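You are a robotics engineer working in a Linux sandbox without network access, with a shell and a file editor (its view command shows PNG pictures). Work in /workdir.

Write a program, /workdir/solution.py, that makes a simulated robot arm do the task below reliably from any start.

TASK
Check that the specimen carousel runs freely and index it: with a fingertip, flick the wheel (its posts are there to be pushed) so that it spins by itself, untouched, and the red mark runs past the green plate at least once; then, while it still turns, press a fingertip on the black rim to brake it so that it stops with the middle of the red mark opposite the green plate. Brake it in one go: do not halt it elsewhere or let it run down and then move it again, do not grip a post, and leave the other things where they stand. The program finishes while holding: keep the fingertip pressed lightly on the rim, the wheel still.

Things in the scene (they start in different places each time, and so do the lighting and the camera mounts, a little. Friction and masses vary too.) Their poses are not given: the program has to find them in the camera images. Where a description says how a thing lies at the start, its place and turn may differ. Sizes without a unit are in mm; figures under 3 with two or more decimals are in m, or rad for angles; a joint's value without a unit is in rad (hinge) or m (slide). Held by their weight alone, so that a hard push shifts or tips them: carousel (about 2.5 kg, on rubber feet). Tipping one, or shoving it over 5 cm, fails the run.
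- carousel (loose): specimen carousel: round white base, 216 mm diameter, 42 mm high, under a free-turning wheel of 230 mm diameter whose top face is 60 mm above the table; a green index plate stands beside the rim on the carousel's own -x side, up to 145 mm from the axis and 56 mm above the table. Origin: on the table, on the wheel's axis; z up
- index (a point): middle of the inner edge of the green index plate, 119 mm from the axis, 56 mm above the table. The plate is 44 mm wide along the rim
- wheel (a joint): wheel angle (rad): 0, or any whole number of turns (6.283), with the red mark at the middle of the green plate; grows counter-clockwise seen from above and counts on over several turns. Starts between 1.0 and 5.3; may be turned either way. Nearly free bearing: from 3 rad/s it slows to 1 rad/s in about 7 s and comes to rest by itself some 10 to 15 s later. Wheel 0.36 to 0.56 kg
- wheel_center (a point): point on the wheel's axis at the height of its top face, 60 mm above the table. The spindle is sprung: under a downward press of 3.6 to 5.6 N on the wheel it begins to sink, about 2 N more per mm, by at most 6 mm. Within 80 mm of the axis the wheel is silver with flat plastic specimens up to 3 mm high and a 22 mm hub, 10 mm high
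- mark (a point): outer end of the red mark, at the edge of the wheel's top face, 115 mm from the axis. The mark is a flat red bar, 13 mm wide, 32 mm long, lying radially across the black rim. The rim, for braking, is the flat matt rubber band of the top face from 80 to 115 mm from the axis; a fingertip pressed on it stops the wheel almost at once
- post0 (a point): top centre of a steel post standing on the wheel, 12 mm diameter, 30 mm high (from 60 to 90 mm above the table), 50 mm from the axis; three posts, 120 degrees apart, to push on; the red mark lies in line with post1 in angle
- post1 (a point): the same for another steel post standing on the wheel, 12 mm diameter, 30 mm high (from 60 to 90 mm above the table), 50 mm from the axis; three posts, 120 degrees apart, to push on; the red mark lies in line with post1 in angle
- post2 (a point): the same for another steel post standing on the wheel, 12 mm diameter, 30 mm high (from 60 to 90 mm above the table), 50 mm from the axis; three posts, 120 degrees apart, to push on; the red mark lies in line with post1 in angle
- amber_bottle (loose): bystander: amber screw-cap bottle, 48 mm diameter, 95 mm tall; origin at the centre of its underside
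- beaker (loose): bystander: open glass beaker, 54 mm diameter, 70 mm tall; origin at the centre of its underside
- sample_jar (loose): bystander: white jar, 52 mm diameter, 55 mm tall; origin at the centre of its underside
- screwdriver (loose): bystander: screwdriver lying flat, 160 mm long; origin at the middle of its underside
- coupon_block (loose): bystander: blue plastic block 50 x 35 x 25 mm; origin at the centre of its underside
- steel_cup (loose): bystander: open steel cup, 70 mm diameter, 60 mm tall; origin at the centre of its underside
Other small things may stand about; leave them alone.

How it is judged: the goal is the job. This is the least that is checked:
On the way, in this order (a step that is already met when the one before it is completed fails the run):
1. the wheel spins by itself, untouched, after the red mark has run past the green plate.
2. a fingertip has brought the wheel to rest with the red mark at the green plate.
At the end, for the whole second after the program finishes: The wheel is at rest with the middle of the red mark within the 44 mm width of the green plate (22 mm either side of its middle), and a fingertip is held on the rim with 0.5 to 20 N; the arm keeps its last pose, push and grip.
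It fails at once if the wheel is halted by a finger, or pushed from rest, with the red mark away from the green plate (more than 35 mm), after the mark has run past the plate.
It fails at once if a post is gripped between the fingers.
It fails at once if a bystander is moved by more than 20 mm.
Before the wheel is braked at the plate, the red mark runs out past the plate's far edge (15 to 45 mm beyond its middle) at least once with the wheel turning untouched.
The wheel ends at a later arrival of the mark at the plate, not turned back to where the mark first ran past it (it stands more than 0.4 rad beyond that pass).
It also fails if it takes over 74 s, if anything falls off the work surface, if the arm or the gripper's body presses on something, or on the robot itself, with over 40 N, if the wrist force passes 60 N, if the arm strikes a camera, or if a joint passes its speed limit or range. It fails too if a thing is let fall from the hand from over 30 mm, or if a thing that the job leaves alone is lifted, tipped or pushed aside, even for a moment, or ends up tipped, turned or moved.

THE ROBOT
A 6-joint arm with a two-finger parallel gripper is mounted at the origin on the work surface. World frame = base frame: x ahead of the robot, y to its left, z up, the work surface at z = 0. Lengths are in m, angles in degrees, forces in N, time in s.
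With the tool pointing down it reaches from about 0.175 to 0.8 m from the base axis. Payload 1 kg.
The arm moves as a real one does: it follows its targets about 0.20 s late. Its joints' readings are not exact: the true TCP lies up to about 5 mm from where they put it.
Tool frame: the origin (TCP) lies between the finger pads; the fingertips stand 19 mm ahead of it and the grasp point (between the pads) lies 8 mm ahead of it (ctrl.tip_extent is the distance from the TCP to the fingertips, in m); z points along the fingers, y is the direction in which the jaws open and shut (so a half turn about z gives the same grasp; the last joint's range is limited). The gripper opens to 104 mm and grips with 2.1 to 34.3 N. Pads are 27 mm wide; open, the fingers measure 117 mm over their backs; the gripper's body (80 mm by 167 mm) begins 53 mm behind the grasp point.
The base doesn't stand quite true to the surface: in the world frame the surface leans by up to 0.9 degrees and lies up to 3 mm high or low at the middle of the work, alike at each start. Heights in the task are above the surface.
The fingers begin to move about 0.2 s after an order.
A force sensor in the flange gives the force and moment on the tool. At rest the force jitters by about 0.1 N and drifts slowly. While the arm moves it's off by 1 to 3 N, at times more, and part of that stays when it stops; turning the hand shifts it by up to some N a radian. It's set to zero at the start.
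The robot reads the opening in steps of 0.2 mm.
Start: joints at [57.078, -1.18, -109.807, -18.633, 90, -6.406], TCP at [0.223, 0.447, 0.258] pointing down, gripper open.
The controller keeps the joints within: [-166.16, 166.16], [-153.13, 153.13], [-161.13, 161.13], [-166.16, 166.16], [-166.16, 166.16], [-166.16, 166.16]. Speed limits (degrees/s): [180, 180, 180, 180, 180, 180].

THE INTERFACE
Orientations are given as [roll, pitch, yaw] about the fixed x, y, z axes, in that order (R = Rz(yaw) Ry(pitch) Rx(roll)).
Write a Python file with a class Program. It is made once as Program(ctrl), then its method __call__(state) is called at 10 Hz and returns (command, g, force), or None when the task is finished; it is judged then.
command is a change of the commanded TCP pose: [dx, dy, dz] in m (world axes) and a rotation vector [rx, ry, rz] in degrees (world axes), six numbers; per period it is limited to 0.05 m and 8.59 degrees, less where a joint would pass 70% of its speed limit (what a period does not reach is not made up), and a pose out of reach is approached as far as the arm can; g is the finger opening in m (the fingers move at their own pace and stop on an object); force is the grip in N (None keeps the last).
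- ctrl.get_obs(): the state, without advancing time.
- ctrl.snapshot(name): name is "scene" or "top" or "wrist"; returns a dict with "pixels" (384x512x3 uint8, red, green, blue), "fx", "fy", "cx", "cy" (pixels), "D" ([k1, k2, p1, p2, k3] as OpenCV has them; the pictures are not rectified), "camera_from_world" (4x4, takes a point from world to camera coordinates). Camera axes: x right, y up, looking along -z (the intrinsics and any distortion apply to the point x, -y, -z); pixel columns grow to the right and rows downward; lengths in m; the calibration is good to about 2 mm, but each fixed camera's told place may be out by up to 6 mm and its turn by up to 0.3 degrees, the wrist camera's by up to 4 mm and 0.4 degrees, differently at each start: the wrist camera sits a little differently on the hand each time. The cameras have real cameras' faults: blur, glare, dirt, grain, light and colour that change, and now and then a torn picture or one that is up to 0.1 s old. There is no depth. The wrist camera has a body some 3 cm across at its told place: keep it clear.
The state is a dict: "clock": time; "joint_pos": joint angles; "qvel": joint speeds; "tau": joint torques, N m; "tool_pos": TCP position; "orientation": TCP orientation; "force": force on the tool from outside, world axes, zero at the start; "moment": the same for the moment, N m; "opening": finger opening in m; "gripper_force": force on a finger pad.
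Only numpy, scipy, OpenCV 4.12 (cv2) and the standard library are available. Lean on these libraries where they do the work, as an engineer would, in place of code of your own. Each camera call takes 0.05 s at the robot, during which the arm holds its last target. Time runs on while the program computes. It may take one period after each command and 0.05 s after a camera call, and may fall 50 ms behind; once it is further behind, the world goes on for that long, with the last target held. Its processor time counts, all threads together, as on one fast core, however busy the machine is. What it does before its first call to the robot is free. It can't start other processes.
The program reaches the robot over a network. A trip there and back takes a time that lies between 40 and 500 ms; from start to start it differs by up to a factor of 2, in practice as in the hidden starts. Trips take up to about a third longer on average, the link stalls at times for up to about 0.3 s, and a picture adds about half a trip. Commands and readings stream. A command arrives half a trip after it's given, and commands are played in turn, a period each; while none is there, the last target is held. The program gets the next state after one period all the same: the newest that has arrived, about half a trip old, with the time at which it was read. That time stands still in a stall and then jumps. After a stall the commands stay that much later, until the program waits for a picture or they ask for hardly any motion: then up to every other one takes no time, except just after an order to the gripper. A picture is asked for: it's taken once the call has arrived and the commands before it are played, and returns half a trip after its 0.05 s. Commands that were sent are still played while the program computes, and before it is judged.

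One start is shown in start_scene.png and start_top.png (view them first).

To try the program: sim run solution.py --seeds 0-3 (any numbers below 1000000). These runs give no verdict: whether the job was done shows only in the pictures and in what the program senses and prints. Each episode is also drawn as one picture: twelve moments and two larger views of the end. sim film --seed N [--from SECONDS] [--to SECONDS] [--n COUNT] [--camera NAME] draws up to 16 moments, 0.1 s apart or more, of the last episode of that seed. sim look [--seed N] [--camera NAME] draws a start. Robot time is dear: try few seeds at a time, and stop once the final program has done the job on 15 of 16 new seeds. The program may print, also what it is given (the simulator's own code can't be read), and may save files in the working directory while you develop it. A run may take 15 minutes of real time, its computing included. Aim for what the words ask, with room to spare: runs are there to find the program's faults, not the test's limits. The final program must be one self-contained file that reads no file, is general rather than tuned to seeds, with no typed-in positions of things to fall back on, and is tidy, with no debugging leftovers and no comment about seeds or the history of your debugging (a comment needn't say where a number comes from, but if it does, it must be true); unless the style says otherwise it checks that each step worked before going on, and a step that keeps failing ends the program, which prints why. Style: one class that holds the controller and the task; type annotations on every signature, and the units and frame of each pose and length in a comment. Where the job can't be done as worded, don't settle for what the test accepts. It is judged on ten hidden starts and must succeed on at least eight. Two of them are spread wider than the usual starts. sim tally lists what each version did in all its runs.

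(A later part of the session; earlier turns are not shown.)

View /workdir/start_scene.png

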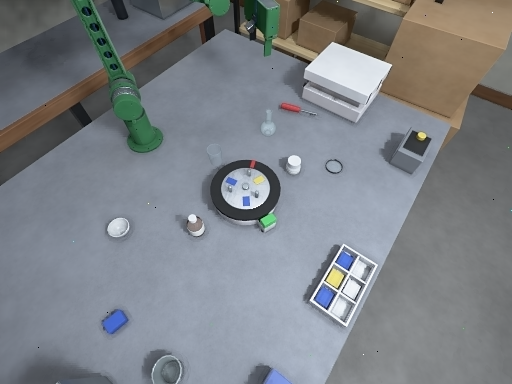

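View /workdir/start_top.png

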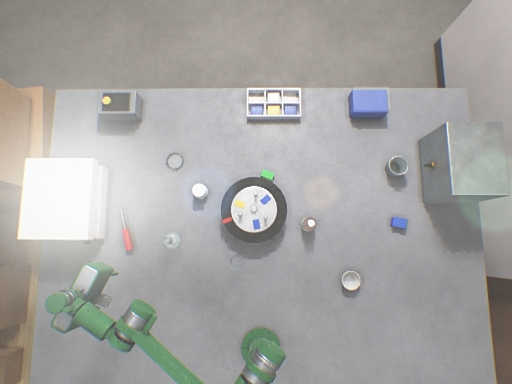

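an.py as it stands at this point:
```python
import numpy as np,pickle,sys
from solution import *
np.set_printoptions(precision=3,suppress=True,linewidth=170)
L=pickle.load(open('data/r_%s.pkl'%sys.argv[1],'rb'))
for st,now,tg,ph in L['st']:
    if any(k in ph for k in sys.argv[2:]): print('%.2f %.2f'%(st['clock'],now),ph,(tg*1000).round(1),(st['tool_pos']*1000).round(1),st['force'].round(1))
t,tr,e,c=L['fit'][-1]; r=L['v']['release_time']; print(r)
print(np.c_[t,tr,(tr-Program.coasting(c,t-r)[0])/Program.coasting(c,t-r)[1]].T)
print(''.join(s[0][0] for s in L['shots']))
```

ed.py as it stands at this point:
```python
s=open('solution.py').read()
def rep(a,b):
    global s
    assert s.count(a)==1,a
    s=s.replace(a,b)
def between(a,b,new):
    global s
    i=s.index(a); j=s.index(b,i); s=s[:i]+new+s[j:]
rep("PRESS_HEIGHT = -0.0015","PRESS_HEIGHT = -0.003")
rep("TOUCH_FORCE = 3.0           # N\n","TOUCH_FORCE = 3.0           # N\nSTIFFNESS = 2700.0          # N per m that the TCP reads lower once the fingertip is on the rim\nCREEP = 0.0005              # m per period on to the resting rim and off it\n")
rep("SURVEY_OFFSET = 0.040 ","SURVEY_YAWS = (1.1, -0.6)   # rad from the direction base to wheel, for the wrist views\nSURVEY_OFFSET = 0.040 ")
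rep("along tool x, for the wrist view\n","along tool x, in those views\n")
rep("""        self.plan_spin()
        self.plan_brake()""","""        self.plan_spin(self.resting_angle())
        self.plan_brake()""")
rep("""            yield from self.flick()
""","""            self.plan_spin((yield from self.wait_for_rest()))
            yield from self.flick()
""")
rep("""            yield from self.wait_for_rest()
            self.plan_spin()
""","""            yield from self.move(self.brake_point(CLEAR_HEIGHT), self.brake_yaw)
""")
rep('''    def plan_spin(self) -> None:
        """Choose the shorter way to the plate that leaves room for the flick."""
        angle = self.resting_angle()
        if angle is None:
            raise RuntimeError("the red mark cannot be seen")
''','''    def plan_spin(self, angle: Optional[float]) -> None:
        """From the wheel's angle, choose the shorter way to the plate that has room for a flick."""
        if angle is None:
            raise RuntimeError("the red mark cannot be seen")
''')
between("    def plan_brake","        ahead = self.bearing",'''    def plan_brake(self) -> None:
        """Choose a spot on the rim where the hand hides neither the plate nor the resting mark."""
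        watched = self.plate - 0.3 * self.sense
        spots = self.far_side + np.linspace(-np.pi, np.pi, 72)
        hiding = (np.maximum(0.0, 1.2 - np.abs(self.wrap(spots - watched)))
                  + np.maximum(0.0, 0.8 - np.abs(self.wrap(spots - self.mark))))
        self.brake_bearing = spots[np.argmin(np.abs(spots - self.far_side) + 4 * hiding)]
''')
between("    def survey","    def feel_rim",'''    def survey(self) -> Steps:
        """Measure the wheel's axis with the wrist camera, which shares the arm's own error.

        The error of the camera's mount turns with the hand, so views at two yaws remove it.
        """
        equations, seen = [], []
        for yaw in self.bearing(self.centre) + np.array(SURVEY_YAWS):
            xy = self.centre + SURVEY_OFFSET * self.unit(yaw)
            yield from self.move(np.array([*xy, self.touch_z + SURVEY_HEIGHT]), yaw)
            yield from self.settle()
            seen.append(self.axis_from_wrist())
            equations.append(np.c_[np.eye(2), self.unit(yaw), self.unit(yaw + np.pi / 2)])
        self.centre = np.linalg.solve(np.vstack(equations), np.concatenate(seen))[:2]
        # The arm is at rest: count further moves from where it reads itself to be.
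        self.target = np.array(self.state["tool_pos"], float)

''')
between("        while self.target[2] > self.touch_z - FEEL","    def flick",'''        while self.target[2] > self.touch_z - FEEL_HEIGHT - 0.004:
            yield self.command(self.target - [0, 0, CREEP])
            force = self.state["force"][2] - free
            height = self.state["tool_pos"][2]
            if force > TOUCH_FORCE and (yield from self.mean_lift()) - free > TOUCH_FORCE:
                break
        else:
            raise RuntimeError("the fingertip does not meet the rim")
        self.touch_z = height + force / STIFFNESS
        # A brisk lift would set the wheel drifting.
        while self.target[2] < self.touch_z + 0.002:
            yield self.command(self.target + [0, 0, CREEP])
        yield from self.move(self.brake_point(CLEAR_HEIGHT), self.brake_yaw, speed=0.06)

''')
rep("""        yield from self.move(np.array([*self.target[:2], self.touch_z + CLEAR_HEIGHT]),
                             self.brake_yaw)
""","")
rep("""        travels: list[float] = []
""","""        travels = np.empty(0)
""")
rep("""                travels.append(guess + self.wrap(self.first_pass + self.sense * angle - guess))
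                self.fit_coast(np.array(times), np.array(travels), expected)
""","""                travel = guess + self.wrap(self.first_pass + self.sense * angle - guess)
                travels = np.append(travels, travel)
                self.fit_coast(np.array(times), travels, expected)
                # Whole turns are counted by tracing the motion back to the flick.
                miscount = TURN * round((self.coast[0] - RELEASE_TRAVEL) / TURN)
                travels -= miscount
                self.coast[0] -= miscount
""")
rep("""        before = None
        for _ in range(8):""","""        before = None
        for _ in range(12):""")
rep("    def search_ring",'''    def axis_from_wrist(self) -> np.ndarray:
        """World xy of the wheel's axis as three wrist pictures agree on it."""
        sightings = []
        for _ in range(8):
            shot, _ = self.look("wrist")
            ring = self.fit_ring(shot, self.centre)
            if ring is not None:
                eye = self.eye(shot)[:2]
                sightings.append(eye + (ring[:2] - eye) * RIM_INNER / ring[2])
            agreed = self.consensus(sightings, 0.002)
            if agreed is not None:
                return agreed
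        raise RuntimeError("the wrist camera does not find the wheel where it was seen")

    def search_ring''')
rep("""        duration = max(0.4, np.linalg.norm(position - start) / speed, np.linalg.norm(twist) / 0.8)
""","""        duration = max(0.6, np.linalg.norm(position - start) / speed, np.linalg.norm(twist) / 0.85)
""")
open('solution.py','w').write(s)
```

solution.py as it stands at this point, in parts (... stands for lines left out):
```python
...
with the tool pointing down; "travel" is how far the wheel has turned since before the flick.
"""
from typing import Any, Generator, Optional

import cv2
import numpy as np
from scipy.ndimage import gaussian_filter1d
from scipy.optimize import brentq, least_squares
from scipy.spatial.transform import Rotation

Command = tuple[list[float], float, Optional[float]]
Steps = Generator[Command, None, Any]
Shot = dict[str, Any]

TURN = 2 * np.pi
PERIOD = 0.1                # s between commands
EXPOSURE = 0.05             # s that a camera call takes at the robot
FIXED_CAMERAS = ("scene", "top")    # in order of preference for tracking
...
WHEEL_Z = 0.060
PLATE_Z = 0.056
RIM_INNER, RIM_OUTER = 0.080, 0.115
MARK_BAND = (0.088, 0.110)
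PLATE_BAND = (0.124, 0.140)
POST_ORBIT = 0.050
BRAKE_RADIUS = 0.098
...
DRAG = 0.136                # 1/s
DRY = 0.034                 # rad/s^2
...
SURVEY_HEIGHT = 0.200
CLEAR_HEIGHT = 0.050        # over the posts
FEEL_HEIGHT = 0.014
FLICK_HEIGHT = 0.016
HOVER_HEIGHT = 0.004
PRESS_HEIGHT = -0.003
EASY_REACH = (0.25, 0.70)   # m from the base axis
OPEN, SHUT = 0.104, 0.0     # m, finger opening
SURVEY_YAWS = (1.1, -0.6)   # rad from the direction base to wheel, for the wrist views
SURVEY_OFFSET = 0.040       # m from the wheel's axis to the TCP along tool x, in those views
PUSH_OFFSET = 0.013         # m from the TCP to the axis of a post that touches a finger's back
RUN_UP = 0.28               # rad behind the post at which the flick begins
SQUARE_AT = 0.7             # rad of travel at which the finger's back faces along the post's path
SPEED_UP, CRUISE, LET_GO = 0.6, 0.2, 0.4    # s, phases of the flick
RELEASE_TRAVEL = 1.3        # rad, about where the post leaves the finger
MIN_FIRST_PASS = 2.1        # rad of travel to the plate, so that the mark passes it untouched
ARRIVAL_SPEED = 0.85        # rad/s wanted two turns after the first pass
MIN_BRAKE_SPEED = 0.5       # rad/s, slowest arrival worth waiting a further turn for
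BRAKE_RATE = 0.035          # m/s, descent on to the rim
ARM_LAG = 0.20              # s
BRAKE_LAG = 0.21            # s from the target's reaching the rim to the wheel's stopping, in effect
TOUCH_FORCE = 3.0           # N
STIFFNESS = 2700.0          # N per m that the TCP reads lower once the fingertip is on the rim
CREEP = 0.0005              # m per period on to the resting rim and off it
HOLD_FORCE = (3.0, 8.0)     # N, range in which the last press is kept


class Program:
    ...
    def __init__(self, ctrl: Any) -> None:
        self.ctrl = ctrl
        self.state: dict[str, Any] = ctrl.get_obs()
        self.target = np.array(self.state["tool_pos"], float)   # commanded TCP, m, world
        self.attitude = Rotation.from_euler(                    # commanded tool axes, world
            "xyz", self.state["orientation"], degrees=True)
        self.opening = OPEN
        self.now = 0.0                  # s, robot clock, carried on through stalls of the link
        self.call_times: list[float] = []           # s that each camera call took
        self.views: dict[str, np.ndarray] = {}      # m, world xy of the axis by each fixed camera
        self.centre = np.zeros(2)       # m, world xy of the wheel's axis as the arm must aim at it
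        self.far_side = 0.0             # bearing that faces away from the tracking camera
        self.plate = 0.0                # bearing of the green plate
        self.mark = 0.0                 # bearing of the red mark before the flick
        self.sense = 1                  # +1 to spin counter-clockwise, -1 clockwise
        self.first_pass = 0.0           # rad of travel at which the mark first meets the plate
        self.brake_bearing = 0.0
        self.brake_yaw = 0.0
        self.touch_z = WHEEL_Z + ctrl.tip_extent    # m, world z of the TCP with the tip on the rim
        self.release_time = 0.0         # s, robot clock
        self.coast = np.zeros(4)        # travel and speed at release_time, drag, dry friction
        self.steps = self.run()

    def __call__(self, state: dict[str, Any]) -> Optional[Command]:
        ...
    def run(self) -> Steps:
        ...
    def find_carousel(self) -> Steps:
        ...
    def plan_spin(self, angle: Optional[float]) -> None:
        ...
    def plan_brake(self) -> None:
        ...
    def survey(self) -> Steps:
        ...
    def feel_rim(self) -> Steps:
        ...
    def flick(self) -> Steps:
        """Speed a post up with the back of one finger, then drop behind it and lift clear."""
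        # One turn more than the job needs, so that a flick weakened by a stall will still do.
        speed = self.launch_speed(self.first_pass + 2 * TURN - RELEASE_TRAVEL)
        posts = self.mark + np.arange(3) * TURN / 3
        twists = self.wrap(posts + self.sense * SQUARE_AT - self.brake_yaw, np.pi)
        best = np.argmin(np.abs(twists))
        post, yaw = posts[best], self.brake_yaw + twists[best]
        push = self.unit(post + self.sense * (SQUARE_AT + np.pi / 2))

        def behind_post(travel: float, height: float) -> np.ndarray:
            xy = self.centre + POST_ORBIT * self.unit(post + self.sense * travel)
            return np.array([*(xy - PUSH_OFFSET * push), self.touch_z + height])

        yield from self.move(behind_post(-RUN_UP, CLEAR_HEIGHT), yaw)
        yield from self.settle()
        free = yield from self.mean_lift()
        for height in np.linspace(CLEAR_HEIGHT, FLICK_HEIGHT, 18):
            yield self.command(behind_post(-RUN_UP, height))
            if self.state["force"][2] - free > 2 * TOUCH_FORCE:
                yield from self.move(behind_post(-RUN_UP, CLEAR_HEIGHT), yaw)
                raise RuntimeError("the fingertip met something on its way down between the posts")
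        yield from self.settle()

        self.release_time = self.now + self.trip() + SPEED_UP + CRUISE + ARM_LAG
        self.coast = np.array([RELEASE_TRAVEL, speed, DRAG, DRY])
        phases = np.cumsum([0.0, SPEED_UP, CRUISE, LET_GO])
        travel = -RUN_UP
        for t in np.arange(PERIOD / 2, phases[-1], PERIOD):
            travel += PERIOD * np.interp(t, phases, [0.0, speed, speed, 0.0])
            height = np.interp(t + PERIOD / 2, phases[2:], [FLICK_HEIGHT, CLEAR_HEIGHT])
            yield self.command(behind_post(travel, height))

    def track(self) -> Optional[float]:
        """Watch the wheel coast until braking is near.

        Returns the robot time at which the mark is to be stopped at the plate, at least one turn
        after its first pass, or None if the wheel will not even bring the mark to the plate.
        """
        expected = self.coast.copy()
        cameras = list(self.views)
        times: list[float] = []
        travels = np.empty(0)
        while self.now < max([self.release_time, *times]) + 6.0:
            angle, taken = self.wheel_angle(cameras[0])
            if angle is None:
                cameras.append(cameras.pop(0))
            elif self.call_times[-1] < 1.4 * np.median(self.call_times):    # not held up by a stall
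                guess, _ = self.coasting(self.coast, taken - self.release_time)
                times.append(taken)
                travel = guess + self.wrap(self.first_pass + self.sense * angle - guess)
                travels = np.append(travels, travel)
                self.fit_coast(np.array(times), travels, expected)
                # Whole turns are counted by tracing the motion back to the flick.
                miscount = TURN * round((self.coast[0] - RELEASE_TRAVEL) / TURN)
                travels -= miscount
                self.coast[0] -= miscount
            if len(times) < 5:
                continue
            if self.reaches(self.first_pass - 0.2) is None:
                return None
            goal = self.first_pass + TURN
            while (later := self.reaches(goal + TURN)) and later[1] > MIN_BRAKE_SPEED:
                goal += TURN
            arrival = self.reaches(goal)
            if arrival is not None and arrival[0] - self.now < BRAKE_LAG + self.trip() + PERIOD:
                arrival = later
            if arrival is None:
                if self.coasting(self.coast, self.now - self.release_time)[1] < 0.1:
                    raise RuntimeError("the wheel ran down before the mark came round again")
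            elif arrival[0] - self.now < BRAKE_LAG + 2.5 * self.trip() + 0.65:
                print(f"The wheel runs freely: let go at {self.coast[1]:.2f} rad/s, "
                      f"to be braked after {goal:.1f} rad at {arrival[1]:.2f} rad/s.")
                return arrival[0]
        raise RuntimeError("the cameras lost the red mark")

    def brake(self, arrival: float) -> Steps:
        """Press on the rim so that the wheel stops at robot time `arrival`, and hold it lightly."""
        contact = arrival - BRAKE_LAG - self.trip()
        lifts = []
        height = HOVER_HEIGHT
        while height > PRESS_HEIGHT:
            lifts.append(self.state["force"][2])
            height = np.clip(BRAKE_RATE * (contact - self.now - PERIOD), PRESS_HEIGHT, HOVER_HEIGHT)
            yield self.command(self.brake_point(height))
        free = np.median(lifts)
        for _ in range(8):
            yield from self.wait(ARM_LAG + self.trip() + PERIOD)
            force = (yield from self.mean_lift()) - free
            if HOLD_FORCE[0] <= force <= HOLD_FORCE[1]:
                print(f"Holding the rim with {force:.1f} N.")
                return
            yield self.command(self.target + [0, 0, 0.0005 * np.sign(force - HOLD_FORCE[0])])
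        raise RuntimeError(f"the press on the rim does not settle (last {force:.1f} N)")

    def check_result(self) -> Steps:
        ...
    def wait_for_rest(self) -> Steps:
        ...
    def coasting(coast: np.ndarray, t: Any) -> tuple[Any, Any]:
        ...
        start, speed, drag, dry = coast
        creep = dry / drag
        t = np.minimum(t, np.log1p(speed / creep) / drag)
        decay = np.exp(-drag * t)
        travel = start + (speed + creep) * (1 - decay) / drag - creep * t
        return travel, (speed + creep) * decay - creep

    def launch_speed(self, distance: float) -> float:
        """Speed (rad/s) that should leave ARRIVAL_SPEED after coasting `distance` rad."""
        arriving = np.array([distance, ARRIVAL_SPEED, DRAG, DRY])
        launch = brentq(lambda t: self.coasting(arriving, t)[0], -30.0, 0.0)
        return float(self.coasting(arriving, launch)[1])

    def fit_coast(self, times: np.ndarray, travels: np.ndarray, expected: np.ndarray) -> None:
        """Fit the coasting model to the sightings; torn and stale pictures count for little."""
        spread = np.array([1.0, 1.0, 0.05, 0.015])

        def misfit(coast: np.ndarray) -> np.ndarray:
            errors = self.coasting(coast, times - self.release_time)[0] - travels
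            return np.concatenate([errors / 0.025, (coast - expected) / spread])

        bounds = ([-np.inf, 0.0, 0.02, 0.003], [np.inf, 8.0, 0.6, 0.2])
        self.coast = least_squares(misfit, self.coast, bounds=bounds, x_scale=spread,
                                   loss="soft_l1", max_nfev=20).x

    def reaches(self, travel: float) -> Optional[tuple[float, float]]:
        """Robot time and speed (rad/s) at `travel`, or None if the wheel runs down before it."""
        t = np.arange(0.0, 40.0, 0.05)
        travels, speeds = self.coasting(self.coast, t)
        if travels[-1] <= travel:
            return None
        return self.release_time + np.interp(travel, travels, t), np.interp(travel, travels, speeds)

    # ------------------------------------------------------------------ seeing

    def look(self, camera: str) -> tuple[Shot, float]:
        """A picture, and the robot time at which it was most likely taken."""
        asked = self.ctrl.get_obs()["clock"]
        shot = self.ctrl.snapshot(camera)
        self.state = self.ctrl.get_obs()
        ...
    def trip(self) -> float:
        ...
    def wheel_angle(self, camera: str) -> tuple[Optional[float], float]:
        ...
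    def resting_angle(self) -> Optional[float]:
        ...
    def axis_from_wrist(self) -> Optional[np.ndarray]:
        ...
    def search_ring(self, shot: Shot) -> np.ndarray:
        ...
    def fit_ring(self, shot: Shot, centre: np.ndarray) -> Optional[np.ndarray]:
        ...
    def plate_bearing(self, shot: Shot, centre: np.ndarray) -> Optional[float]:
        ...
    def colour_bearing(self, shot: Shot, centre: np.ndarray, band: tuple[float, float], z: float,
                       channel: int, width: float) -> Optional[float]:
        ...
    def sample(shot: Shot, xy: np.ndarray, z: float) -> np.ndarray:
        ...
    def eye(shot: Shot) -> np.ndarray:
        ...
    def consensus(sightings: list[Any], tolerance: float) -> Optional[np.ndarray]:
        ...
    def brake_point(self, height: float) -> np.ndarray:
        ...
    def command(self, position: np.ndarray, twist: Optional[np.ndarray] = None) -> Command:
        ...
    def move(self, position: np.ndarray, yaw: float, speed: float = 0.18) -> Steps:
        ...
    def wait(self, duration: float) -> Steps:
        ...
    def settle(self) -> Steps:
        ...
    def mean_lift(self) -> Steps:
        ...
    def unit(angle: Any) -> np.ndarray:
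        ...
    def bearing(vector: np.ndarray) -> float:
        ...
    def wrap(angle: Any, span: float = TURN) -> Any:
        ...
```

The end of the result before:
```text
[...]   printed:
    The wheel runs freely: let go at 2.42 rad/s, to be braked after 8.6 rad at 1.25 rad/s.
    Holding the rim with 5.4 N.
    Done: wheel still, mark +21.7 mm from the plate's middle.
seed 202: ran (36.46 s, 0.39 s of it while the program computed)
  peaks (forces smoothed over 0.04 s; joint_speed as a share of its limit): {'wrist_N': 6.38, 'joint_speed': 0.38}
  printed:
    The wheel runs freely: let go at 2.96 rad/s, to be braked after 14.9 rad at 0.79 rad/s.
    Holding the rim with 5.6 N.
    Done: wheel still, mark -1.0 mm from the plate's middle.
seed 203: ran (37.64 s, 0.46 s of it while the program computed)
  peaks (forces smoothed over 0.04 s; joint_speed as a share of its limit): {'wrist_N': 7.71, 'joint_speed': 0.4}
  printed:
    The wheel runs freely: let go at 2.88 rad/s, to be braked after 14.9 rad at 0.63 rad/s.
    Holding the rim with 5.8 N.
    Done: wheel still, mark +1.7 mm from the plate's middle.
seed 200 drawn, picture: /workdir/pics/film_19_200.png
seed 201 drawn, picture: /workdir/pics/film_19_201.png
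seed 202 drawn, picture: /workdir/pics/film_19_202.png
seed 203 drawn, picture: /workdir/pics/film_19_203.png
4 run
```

```bash
cd /workdir; sim run dev.py --seeds 201 | tee o.txt; python3 an.py $(grep -oP 'log \K\d+' o.txt) brake flick | tail -52
```

```text
seed 201: ran (36.67 s, 0.11 s of it while the program computed)
  peaks (forces smoothed over 0.04 s; joint_speed as a share of its limit): {'wrist_N': 6.22, 'joint_speed': 0.39}
  printed:
    angle -2.329916567759923 1.7
    wrist [0.6123792 0.0106795]
    wrist [0.61431797 0.01255921]
    angle -2.317210917304379 19.1
    The wheel runs freely: let go at 2.73 rad/s, to be braked after 8.6 rad at 1.48 rad/s.
    arrive 28.01 now 27.56 speed 1.48 trip 0.056 coast [1.203 2.726 0.152 0.035] plan 2.97 first 2.32
    Holding the rim with 5.1 N.
    Done: wheel still, mark -8.9 mm from the plate's middle.
    closeup mm -7.9  scene mm -5.7
    log 37841 centre [0.6142 0.0108] {'scene': array([3.8, 1.9]), 'top': array([3.1, 1.5])} touch 0.0791
seed 201 drawn, picture: /workdir/pics/film_20_201.png
1 run
20.93 20.93 flick/mean_lift/wait [553.7  20.6 129.1] [553.7  20.7 129.1] [0.9 0.4 0.2]
21.03 21.03 flick [553.7  20.6 129.1] [553.7  20.6 129.1] [0.7 0.3 0.1]
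21.13 21.13 flick [553.7  20.6 127.1] [553.7  20.6 129.1] [0.8 0.3 0.1]
21.23 21.23 flick [553.7  20.6 125.1] [553.7  20.6 129.1] [0.8 0.1 0.1]
21.33 21.33 flick [553.7  20.6 123.1] [553.8  20.5 129.1] [0.7 0.4 0.2]
21.43 21.43 flick [553.7  20.6 121.1] [553.9  20.5 129.2] [0.8 0.4 0.1]
21.53 21.53 flick [553.7  20.6 119.1] [554.   20.5 128.1] [ 0.4 -0.4  0.7]
21.55 21.63 flick [553.7  20.6 117.1] [554.   20.5 127.8] [0.5 0.4 1. ]
21.73 21.73 flick [553.7  20.6 115.1] [553.8  20.5 123.6] [1.3 0.3 0.3]
21.82 21.83 flick [553.7  20.6 113.1] [553.7  20.5 122.2] [1.  1.  0.7]
21.93 21.93 flick [553.7  20.6 111.1] [553.8  20.5 121.1] [0.9 1.  0.8]
22.03 22.03 flick [553.7  20.6 109.1] [553.8  20.5 119.5] [1.1 0.1 1.1]
22.13 22.13 flick [553.7  20.6 107.1] [553.7  20.5 117.6] [0.5 0.7 1.3]
22.23 22.23 flick [553.7  20.6 105.1] [553.7  20.5 115.6] [0.5 0.1 1.3]
22.33 22.33 flick [553.7  20.6 103.1] [553.7  20.5 113.6] [0.4 0.6 1.3]
22.43 22.43 flick [553.7  20.6 101.1] [553.7  20.5 111.6] [-0.2  0.7  1.3]
22.52 22.53 flick [553.7  20.6  99.1] [553.7  20.5 109.8] [0.3 0.2 1.1]
22.62 22.63 flick [553.7  20.6  97.1] [553.7  20.5 107.8] [0.7 0.9 1. ]
22.73 22.73 flick [553.7  20.6  95.1] [553.7  20.5 105.6] [ 0.7  0.5 -0. ]
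22.83 22.83 flick/settle/wait [553.7  20.6  95.1] [553.7  20.5 103.6] [0.  0.8 0.6]
22.93 22.93 flick/settle/wait [553.7  20.6  95.1] [553.7  20.5 101.6] [1.1 0.2 0.7]
23.03 23.03 flick/settle/wait [553.7  20.6  95.1] [553.7  20.5  99.6] [1.4 0.5 1.8]
23.13 23.13 flick/settle/wait [553.7  20.6  95.1] [553.7  20.5  97.6] [1.5 1.1 1.6]
23.23 23.23 flick/settle/wait [553.7  20.6  95.1] [553.7  20.5  96.1] [0.4 1.9 0.5]
23.33 23.33 flick [553.7  19.3  95.1] [553.7  20.5  95.5] [0.4 1.4 0.9]
23.43 23.43 flick [553.8  15.6  95.1] [553.7  20.5  95.3] [0.5 1.2 0.8]
23.52 23.53 flick [554.5   9.5  95.1] [553.8  20.5  95.2] [0.8 1.3 1.1]
23.62 23.63 flick [556.8   1.2  95.1] [553.7  20.4  95.2] [0.9 1.2 0.9]
23.73 23.73 flick [561.7  -8.8  95.1] [553.7  18.9  95.1] [0.8 1.1 0.6]
23.82 23.83 flick [570.6 -19.   95.1] [553.8  15.8  95. ] [0.6 1.7 0.6]
23.93 23.93 flick [583.  -27.   95.1] [554.    9.9  94.2] [-0.1  1.9  0.5]
24.03 24.03 flick [597.2 -31.1  95.1] [556.    3.   93.9] [-6.2  2.4  3. ]
24.13 24.13 flick [610.1 -31.1 103.6] [561.9  -7.4  94.6] [ 0.4  1.1 -0.3]
24.23 24.23 flick [619.2 -29.1 112.1] [569.7 -15.3  95. ] [ 0.5  0.4 -0. ]
24.32 24.33 flick [624.3 -27.1 120.6] [580.6 -23.5  95.1] [ 0.7 -0.4 -0.1]
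24.43 24.43 flick [626.  -26.3 129.1] [593.7 -30.5  97. ] [-0.1  0.4 -0.9]
26.13 27.56 brake/brake [563.   94.3  82. ] [563.1  94.2  99.9] [0.4 0.5 1.6]
27.66 27.66 brake/brake [563.   94.3  78.5] [563.   94.3  83.1] [1.2 0.1 0.8]
27.76 27.76 brake/brake [563.   94.3  76.1] [563.   94.3  83. ] [0.9 0.2 1.2]
27.86 27.86 brake/brake/wait [563.   94.3  76.1] [563.1  94.4  82. ] [1.1 0.2 1.3]
27.96 27.96 brake/brake/wait [563.   94.3  76.1] [563.   94.3  79.7] [0.9 0.5 1.1]
28.06 28.06 brake/brake/wait [563.   94.3  76.1] [563.4  94.3  78.4] [0.6 1.4 3.1]
28.15 28.16 brake/brake/wait [563.   94.3  76.1] [563.7  94.5  77.9] [-0.   1.5  4.6]
28.26 28.26 brake/brake/mean_lift/wait [563.   94.3  76.1] [563.7  94.6  77.6] [-0.1  1.3  5.2]
28.36 28.36 brake/brake/mean_lift/wait [563.   94.3  76.1] [563.8  94.6  77.4] [0.1 1.2 5.8]
28.46 28.46 brake/brake/mean_lift/wait [563.   94.3  76.1] [563.7  94.7  77.3] [-0.2  1.2  6.3]
28.55 28.56 brake/brake/mean_lift/wait [563.   94.3  76.1] [563.7  94.7  77.2] [-0.1  1.2  6.5]
24.388900000000056
[[26.414 26.547 26.672 26.805 27.322 27.48 ]
 [ 5.888  6.142  6.388  6.627  7.576  7.752]
 [-0.002 -0.003  0.003 -0.     0.03  -0.021]]
ssstttssswwwwwwsssssssssssststtsssssswsss
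```

```bash
cd /workdir; cat > ed4.py <<'E'
exec(open('ed.py').read().split('rep("PRESS')[0])
rep("import brentq, least_squares","import least_squares")
between("    def launch_speed","    def fit_coast","")
between("        # One turn more than","        posts = ","")
rep("[RELEASE_TRAVEL, speed, DRAG","[RELEASE_TRAVEL, FLICK_SPEED, DRAG")
rep("[0.0, speed, speed, 0.0]","[0.0, FLICK_SPEED, FLICK_SPEED, 0.0]")
between("ARRIVAL_SPEED = ","MIN_BRAKE_SPEED","FLICK_SPEED = 3.4           # rad/s, enough for a spare turn should a stall weaken the flick\n")
rep("BRAKE_RATE = 0.035 ","AIM_SHORT = 0.035           # rad before the plate's middle: a stall can only delay the press\nMAX_OVERRUN = 0.18          # rad beyond that aim, past which an arrival counts as missed\nBRAKE_RATE = 0.045 ")
rep("# s from the target's reaching the rim to the wheel's stopping, in effect","# s from the target's reaching the rim to the wheel's stopping")
between("            goal = self.first_pass + TURN\n",'        raise RuntimeError("the cameras lost','''            arrival = self.best_arrival()
            if arrival is None:
                if self.coasting(self.coast, self.now - self.release_time)[1] < 0.1:
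                    raise RuntimeError("the wheel ran down before the mark came round again")
            elif self.press_time(arrival[0]) - self.now < 1.2 * np.median(self.call_times):
                print(f"The wheel runs freely: let go at {self.coast[1]:.2f} rad/s, to be braked "
                      f"{arrival[0] - self.release_time:.1f} s later at {arrival[1]:.2f} rad/s.")
                return arrival[0]
''')
rep('''        """Watch the wheel coast until braking is near.''','''        """Watch the wheel coast until there is no time for another picture before braking.''')
rep("        contact = arrival - BRAKE_LAG - self.trip()\n","        start = self.press_time(arrival)\n")
rep("            height = np.clip(BRAKE_RATE * (contact - self.now - PERIOD), PRESS_HEIGHT, HOVER_HEIGHT)\n","            descent = BRAKE_RATE * max(0.0, self.now + PERIOD - start)\n            height = max(PRESS_HEIGHT, HOVER_HEIGHT - descent)\n")
rep("    # ------------------------------------------------------------------ seeing",'''    def best_arrival(self) -> Optional[tuple[float, float]]:
        """Robot time and speed (rad/s) of the slowest return to the plate fit for braking."""
        soonest = self.now + (self.now - self.press_time(self.now)) - PERIOD / 2
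        passed = self.coasting(self.coast, soonest - self.release_time)[0] - MAX_OVERRUN
        goals = self.first_pass + TURN * np.arange(1, 7) - AIM_SHORT
        arrivals = [a for a in map(self.reaches, goals[goals > passed]) if a is not None]
        lively = [a for a in arrivals if a[1] > MIN_BRAKE_SPEED]
        return lively[-1] if lively else next(iter(arrivals), None)

    def press_time(self, arrival: float) -> float:
        """Clock reading at which to order the descent that stops the wheel at `arrival`."""
        return arrival - BRAKE_LAG - self.trip() - HOVER_HEIGHT / BRAKE_RATE

    # ------------------------------------------------------------------ seeing''')
rep('''    def press_time(self, arrival: float) -> float:
        """Clock reading at which to order the descent that stops the wheel at `arrival`."""
        return arrival - BRAKE_LAG - self.trip() - HOVER_HEIGHT / BRAKE_RATE
''','''    def brake_lead(self) -> float:
        """Time in s from the clock reading at which the descent is ordered to the wheel's stop."""
        return self.trip() + HOVER_HEIGHT / BRAKE_RATE + BRAKE_LAG
''')
rep("self.now + (self.now - self.press_time(self.now)) - PERIOD / 2","self.now + self.brake_lead()")
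rep("self.press_time(arrival[0]) - self.now < 1.2","arrival[0] - self.now < self.brake_lead() + 1.2")
rep("self.press_time(arrival)","arrival - self.brake_lead()")
rep("0.0005 * np.sign","CREEP * np.sign")
rep("        self.brake_bearing = 0.0\n        self.brake_yaw = 0.0\n","        self.brake_bearing = 0.0        # bearing of the spot on the rim that is pressed\n        self.brake_yaw = 0.0            # yaw that lays the fingertips' width along the rim there\n")
open('solution.py','w').write(s)
E
python3 ed4.py && awk 'length>100' solution.py; cat solution.py devtail.py > dev.py; sim run solution.py --seeds 300-303
```

```text
seed 300: ran (35.31 s)
  peaks (forces smoothed over 0.04 s; joint_speed as a share of its limit): {'wrist_N': 6.88, 'joint_speed': 0.4}
  printed:
    The wheel runs freely: let go at 3.54 rad/s, to be braked 6.7 s later at 1.44 rad/s.
    Holding the rim with 4.9 N.
    Done: wheel still, mark +5.0 mm from the plate's middle.
seed 301: ran (41.19 s, 0.05 s of it while the program computed)
  peaks (forces smoothed over 0.04 s; joint_speed as a share of its limit): {'wrist_N': 6.13, 'joint_speed': 0.38}
  printed:
    The wheel runs freely: let go at 3.70 rad/s, to be braked 12.3 s later at 0.65 rad/s.
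    Holding the rim with 4.3 N.
    Done: wheel still, mark -2.6 mm from the plate's middle.
seed 302: ran (37.38 s, 0.15 s of it while the program computed)
  peaks (forces smoothed over 0.04 s; joint_speed as a share of its limit): {'wrist_N': 5.48, 'joint_speed': 0.39}
  printed:
    The wheel runs freely: let go at 3.81 rad/s, to be braked 9.9 s later at 1.08 rad/s.
    Holding the rim with 3.9 N.
    Done: wheel still, mark +0.6 mm from the plate's middle.
seed 303: ran (33.03 s)
  peaks (forces smoothed over 0.04 s; joint_speed as a share of its limit): {'wrist_N': 5.64, 'joint_speed': 0.38}
  printed:
    The wheel runs freely: let go at 3.54 rad/s, to be braked 6.8 s later at 1.37 rad/s.
    Holding the rim with 3.4 N.
    Done: wheel still, mark -6.8 mm from the plate's middle.
seed 300 drawn, picture: /workdir/pics/film_24_300.png
seed 301 drawn, picture: /workdir/pics/film_24_301.png
seed 302 drawn, picture: /workdir/pics/film_24_302.png
seed 303 drawn, picture: /workdir/pics/film_24_303.png
4 run
```

```bash
cd /workdir; sim run solution.py --seeds 304-309 | grep -v drawn; sim film --seed 302 --from 22.9 --to 25.9 --n 16 --camera wrist
```

```text
seed 304: ran (34.89 s)
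  peaks (forces smoothed over 0.04 s; joint_speed as a share of its limit): {'wrist_N': 5.84, 'joint_speed': 0.4}
  printed:
    The wheel runs freely: let go at 3.80 rad/s, to be braked 7.3 s later at 1.09 rad/s.
    Holding the rim with 4.9 N.
    Done: wheel still, mark -7.9 mm from the plate's middle.
seed 305: ran (42.85 s, 0.5 s of it while the program computed)
  peaks (forces smoothed over 0.04 s; joint_speed as a share of its limit): {'wrist_N': 5.67, 'joint_speed': 0.39}
  printed:
    The wheel runs freely: let go at 3.47 rad/s, to be braked 13.2 s later at 0.58 rad/s.
    Holding the rim with 3.7 N.
    Done: wheel still, mark +1.1 mm from the plate's middle.
seed 306: ran (35.77 s, 0.08 s of it while the program computed)
  peaks (forces smoothed over 0.04 s; joint_speed as a share of its limit): {'wrist_N': 8.68, 'joint_speed': 0.39}
  printed:
    The wheel runs freely: let go at 2.74 rad/s, to be braked 5.2 s later at 1.24 rad/s.
    Holding the rim with 6.8 N.
    Done: wheel still, mark -10.2 mm from the plate's middle.
seed 307: ran (32.5 s)
  peaks (forces smoothed over 0.04 s; joint_speed as a share of its limit): {'wrist_N': 6.46, 'joint_speed': 0.41}
  printed:
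    The wheel runs freely: let go at 3.29 rad/s, to be braked 4.0 s later at 1.59 rad/s.
    Holding the rim with 4.3 N.
    Done: wheel still, mark +9.2 mm from the plate's middle.
seed 308: ran (40.17 s, 0.05 s of it while the program computed)
  peaks (forces smoothed over 0.04 s; joint_speed as a share of its limit): {'wrist_N': 5.76, 'joint_speed': 0.38}
  printed:
    The wheel runs freely: let go at 3.59 rad/s, to be braked 13.1 s later at 0.51 rad/s.
    Holding the rim with 4.6 N.
    Done: wheel still, mark -5.1 mm from the plate's middle.
seed 309: ran (38.18 s, 0.06 s of it while the program computed)
  peaks (forces smoothed over 0.04 s; joint_speed as a share of its limit): {'wrist_N': 7.62, 'joint_speed': 0.4}
  printed:
    The wheel runs freely: let go at 3.59 rad/s, to be braked 6.6 s later at 1.37 rad/s.
    Holding the rim with 5.0 N.
    Done: wheel still, mark +5.8 mm from the plate's middle.
6 run
picture: /workdir/pics/part_1_302.png
```

View /workdir/pics/part_1_302.png

```bash
cd /workdir; sim run solution.py --seeds 310-315 | grep -v drawn; sim tally; python3 - <<'E'
import cv2,glob,numpy as np
fs=[sorted(glob.glob('pics/film_*_%d.png'%s))[-1] for s in range(300,316)]
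ims=[]
for f in fs:
    i=cv2.imread(f)[675:]
    t=cv2.resize(i[150:330,800:1000],(400,360),interpolation=cv2.INTER_CUBIC)
    w=cv2.resize(i[180:450,200:350],(100,180)); t[180:,300:]=w
    cv2.putText(t,f[-7:-4],(5,20),0,.7,(0,255,255),2); ims.append(t)
cv2.imwrite('v.png',np.vstack([np.hstack(ims[i:i+4]) for i in range(0,16,4)]))
E
```

View /workdir/v.png

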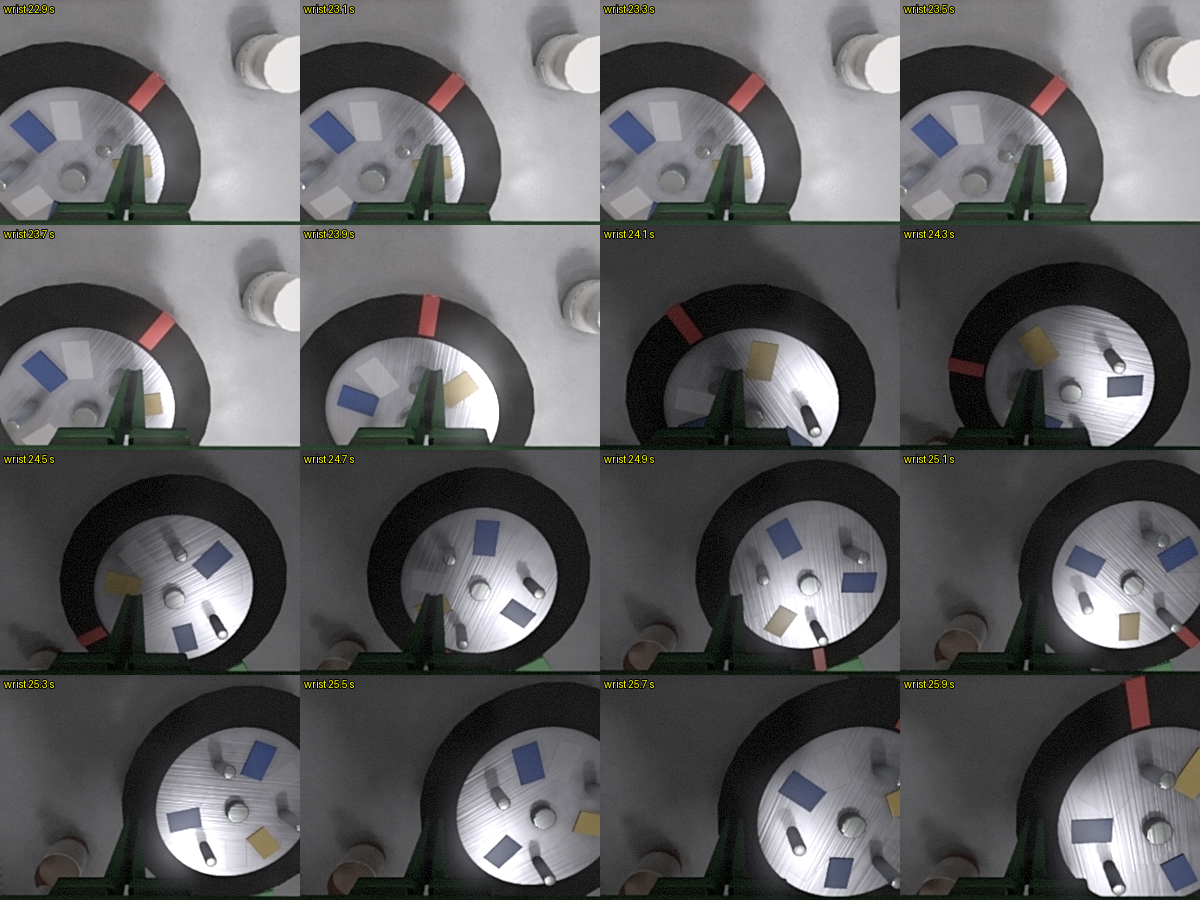

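```text
seed 310: ran (38.55 s, 0.06 s of it while the program computed)
  peaks (forces smoothed over 0.04 s; joint_speed as a share of its limit): {'wrist_N': 5.87, 'joint_speed': 0.38}
  printed:
    The wheel runs freely: let go at 3.83 rad/s, to be braked 9.1 s later at 1.01 rad/s.
    Holding the rim with 3.3 N.
    Done: wheel still, mark +4.6 mm from the plate's middle.
seed 311: ran (34.72 s, 0.05 s of it while the program computed)
  peaks (forces smoothed over 0.04 s; joint_speed as a share of its limit): {'wrist_N': 5.97, 'joint_speed': 0.38}
  printed:
    The wheel runs freely: let go at 3.11 rad/s, to be braked 8.2 s later at 1.06 rad/s.
    Holding the rim with 4.2 N.
    Done: wheel still, mark -5.5 mm from the plate's middle.
seed 312: ran (33.83 s)
  peaks (forces smoothed over 0.04 s; joint_speed as a share of its limit): {'wrist_N': 7.1, 'joint_speed': 0.44}
  printed:
    The wheel runs freely: let go at 2.93 rad/s, to be braked 4.1 s later at 1.25 rad/s.
    Holding the rim with 5.0 N.
    Done: wheel still, mark -3.9 mm from the plate's middle.
seed 313: ran (35.81 s, 0.13 s of it while the program computed)
  peaks (forces smoothed over 0.04 s; joint_speed as a share of its limit): {'wrist_N': 6.57, 'joint_speed': 0.38}
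  printed:
    The wheel runs freely: let go at 2.87 rad/s, to be braked 7.7 s later at 1.05 rad/s.
    Holding the rim with 5.5 N.
    Done: wheel still, mark -6.4 mm from the plate's middle.
seed 314: ran (36.12 s, 0.1 s of it while the program computed)
  peaks (forces smoothed over 0.04 s; joint_speed as a share of its limit): {'wrist_N': 5.85, 'joint_speed': 0.39}
  printed:
    The wheel runs freely: let go at 3.62 rad/s, to be braked 8.8 s later at 0.77 rad/s.
    Holding the rim with 4.7 N.
    Done: wheel still, mark -3.1 mm from the plate's middle.
seed 315: ran (35.93 s, 0.06 s of it while the program computed)
  peaks (forces smoothed over 0.04 s; joint_speed as a share of its limit): {'wrist_N': 5.85, 'joint_speed': 0.38}
  printed:
    The wheel runs freely: let go at 3.55 rad/s, to be braked 8.2 s later at 0.96 rad/s.
    Holding the rim with 4.2 N.
    Done: wheel still, mark -0.7 mm from the plate's middle.
6 run
version 1, probe0.py: 4 runs, on seeds 0-3; peak wrist force 0 N, highest fall 0 mm, largest shift of a thing to be left alone 0 mm
version 2, dev.py: 1 runs, on seeds 0; peak wrist force 6 N, highest fall 0 mm, largest shift of a thing to be left alone 0 mm
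version 3, dev.py: 3 runs, on seeds 1-3; peak wrist force 6 N, highest fall 0 mm, largest shift of a thing to be left alone 0 mm
version 4, solution.py: 4 runs, on seeds 100-103; peak wrist force 8 N, highest fall 0 mm, largest shift of a thing to be left alone 0 mm
version 5, dev.py: 4 runs, on seeds 100-101,103,201; peak wrist force 7 N, highest fall 0 mm, largest shift of a thing to be left alone 0 mm
version 6, solution.py: 4 runs, on seeds 200-203; peak wrist force 8 N, highest fall 0 mm, largest shift of a thing to be left alone 0 mm
version 7, solution.py as it stands: 16 runs, on seeds 300-315; peak wrist force 9 N, highest fall 0 mm, largest shift of a thing to be left alone 0 mm
```

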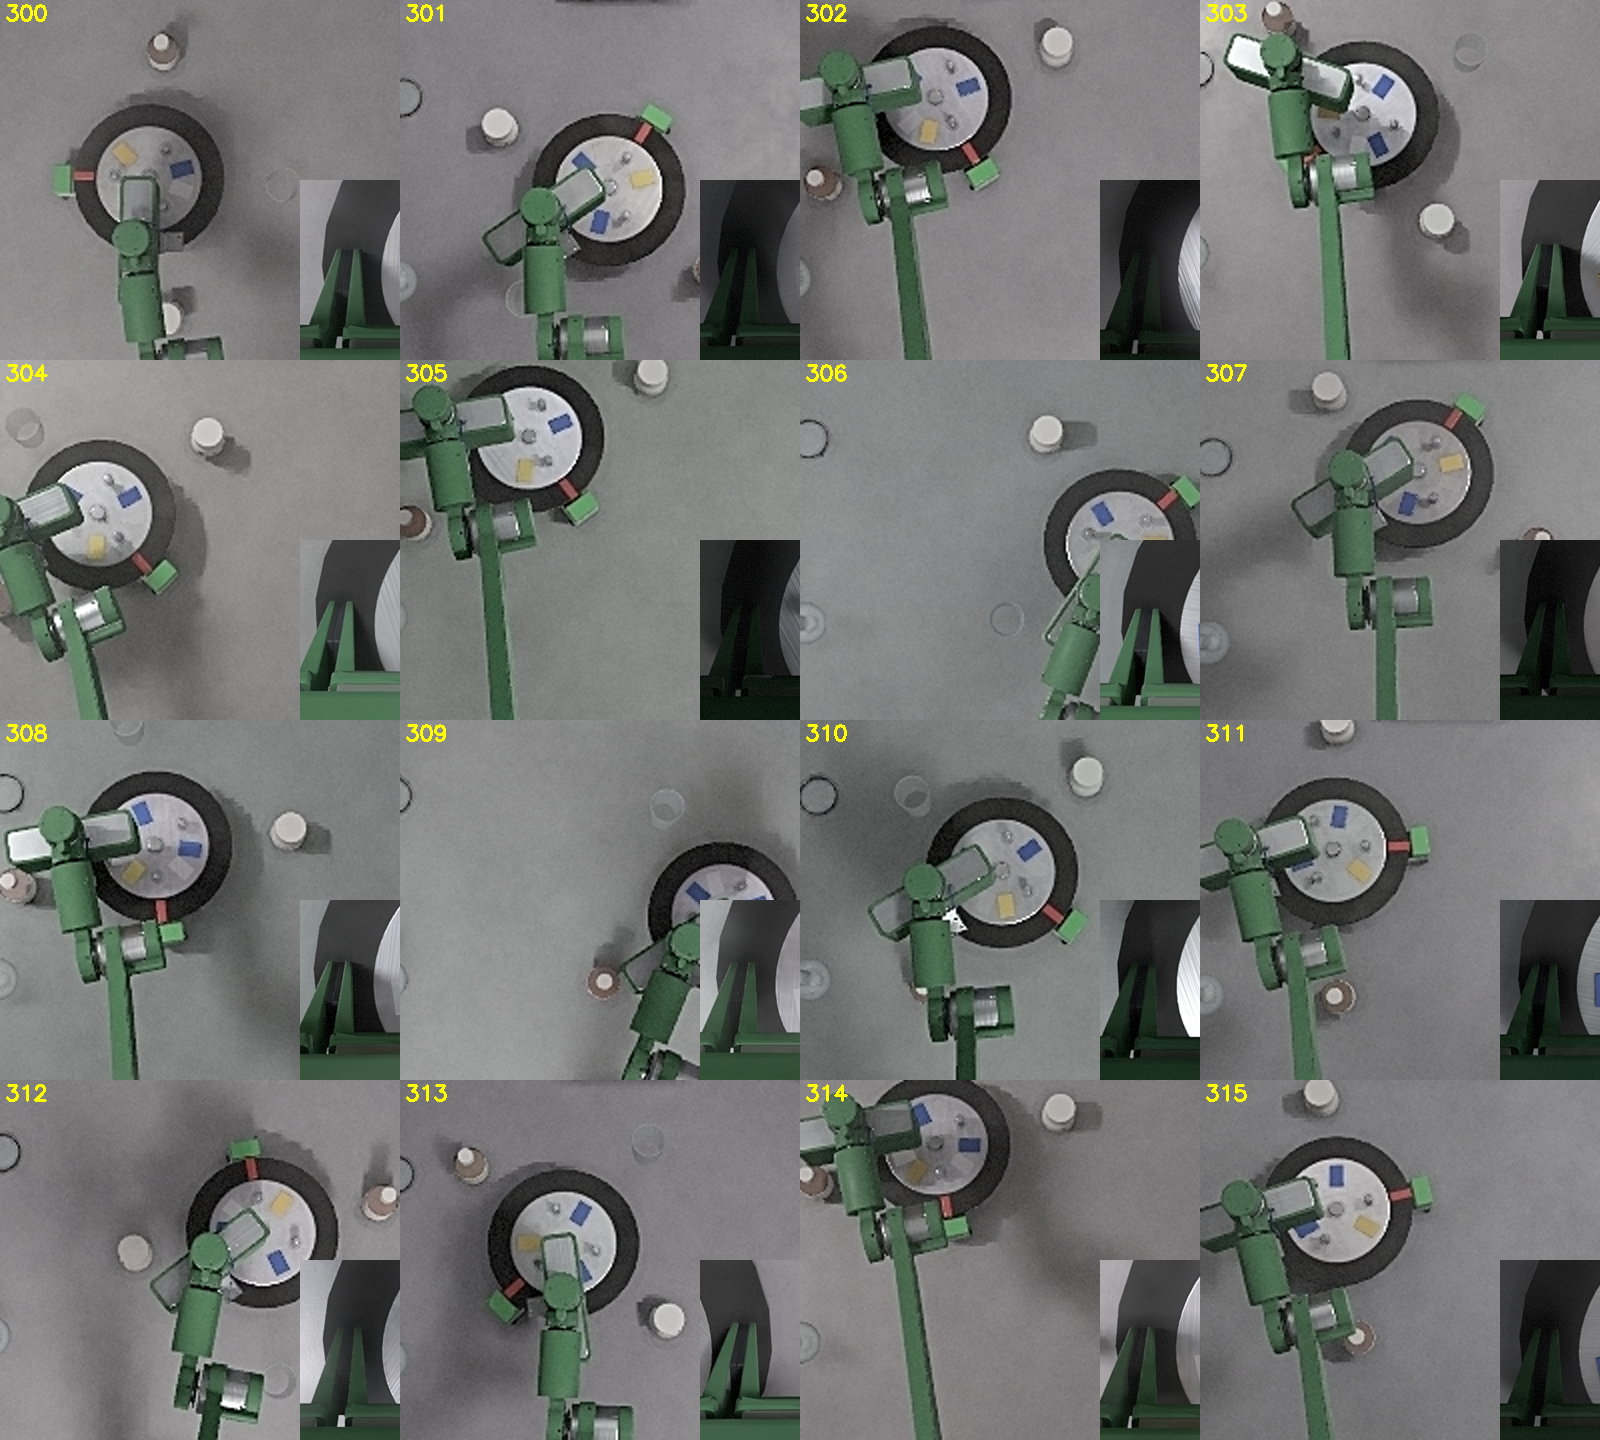

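```bash
cd /workdir; for p in 303:32.8 308:39.9 309:37.9 314:35.9; do t=${p#*:}; sim film --seed ${p%:*} --from $(python3 -c "print($t-0.8)") --to $t --n 2 --camera scene; done | tee o.txt
python3 - <<'E'
import cv2,numpy as np
ims=[cv2.imread(l.split()[-1]) for l in open('o.txt')]
print([i.shape for i in ims])
ims=[cv2.resize(i,None,fx=1400/i.shape[1],fy=1400/i.shape[1],interpolation=cv2.INTER_CUBIC) for i in ims]
cv2.imwrite('v.png',np.vstack([i[int(.3*len(i)):int(.8*len(i))] for i in ims]))
E
mv v.png pics/last.png; rm -rf data __pycache__ a.py an.py dev.py devtail.py ed*.py ends.py probe0.py t?.py o.txt; ls
```

View /workdir/pics/last.png

```text
picture: /workdir/pics/part_2_303.png
picture: /workdir/pics/part_3_308.png
picture: /workdir/pics/part_4_309.png
picture: /workdir/pics/part_5_314.png
[(450, 1200, 3), (450, 1200, 3), (450, 1200, 3), (450, 1200, 3)]
pics
solution.py
start_scene.png
start_top.png
```

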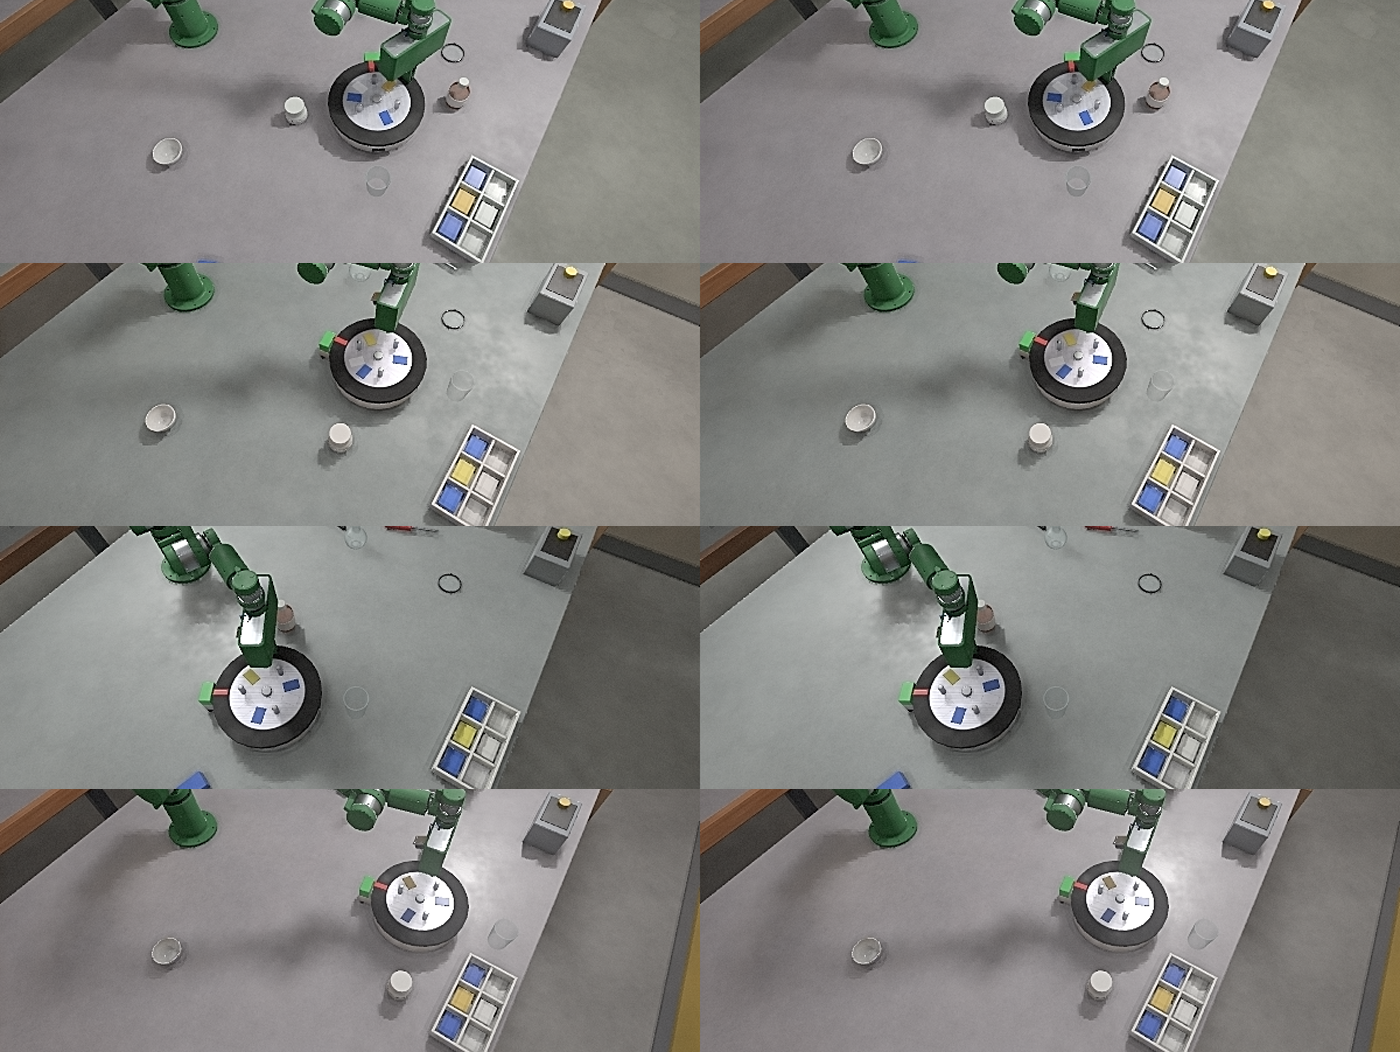

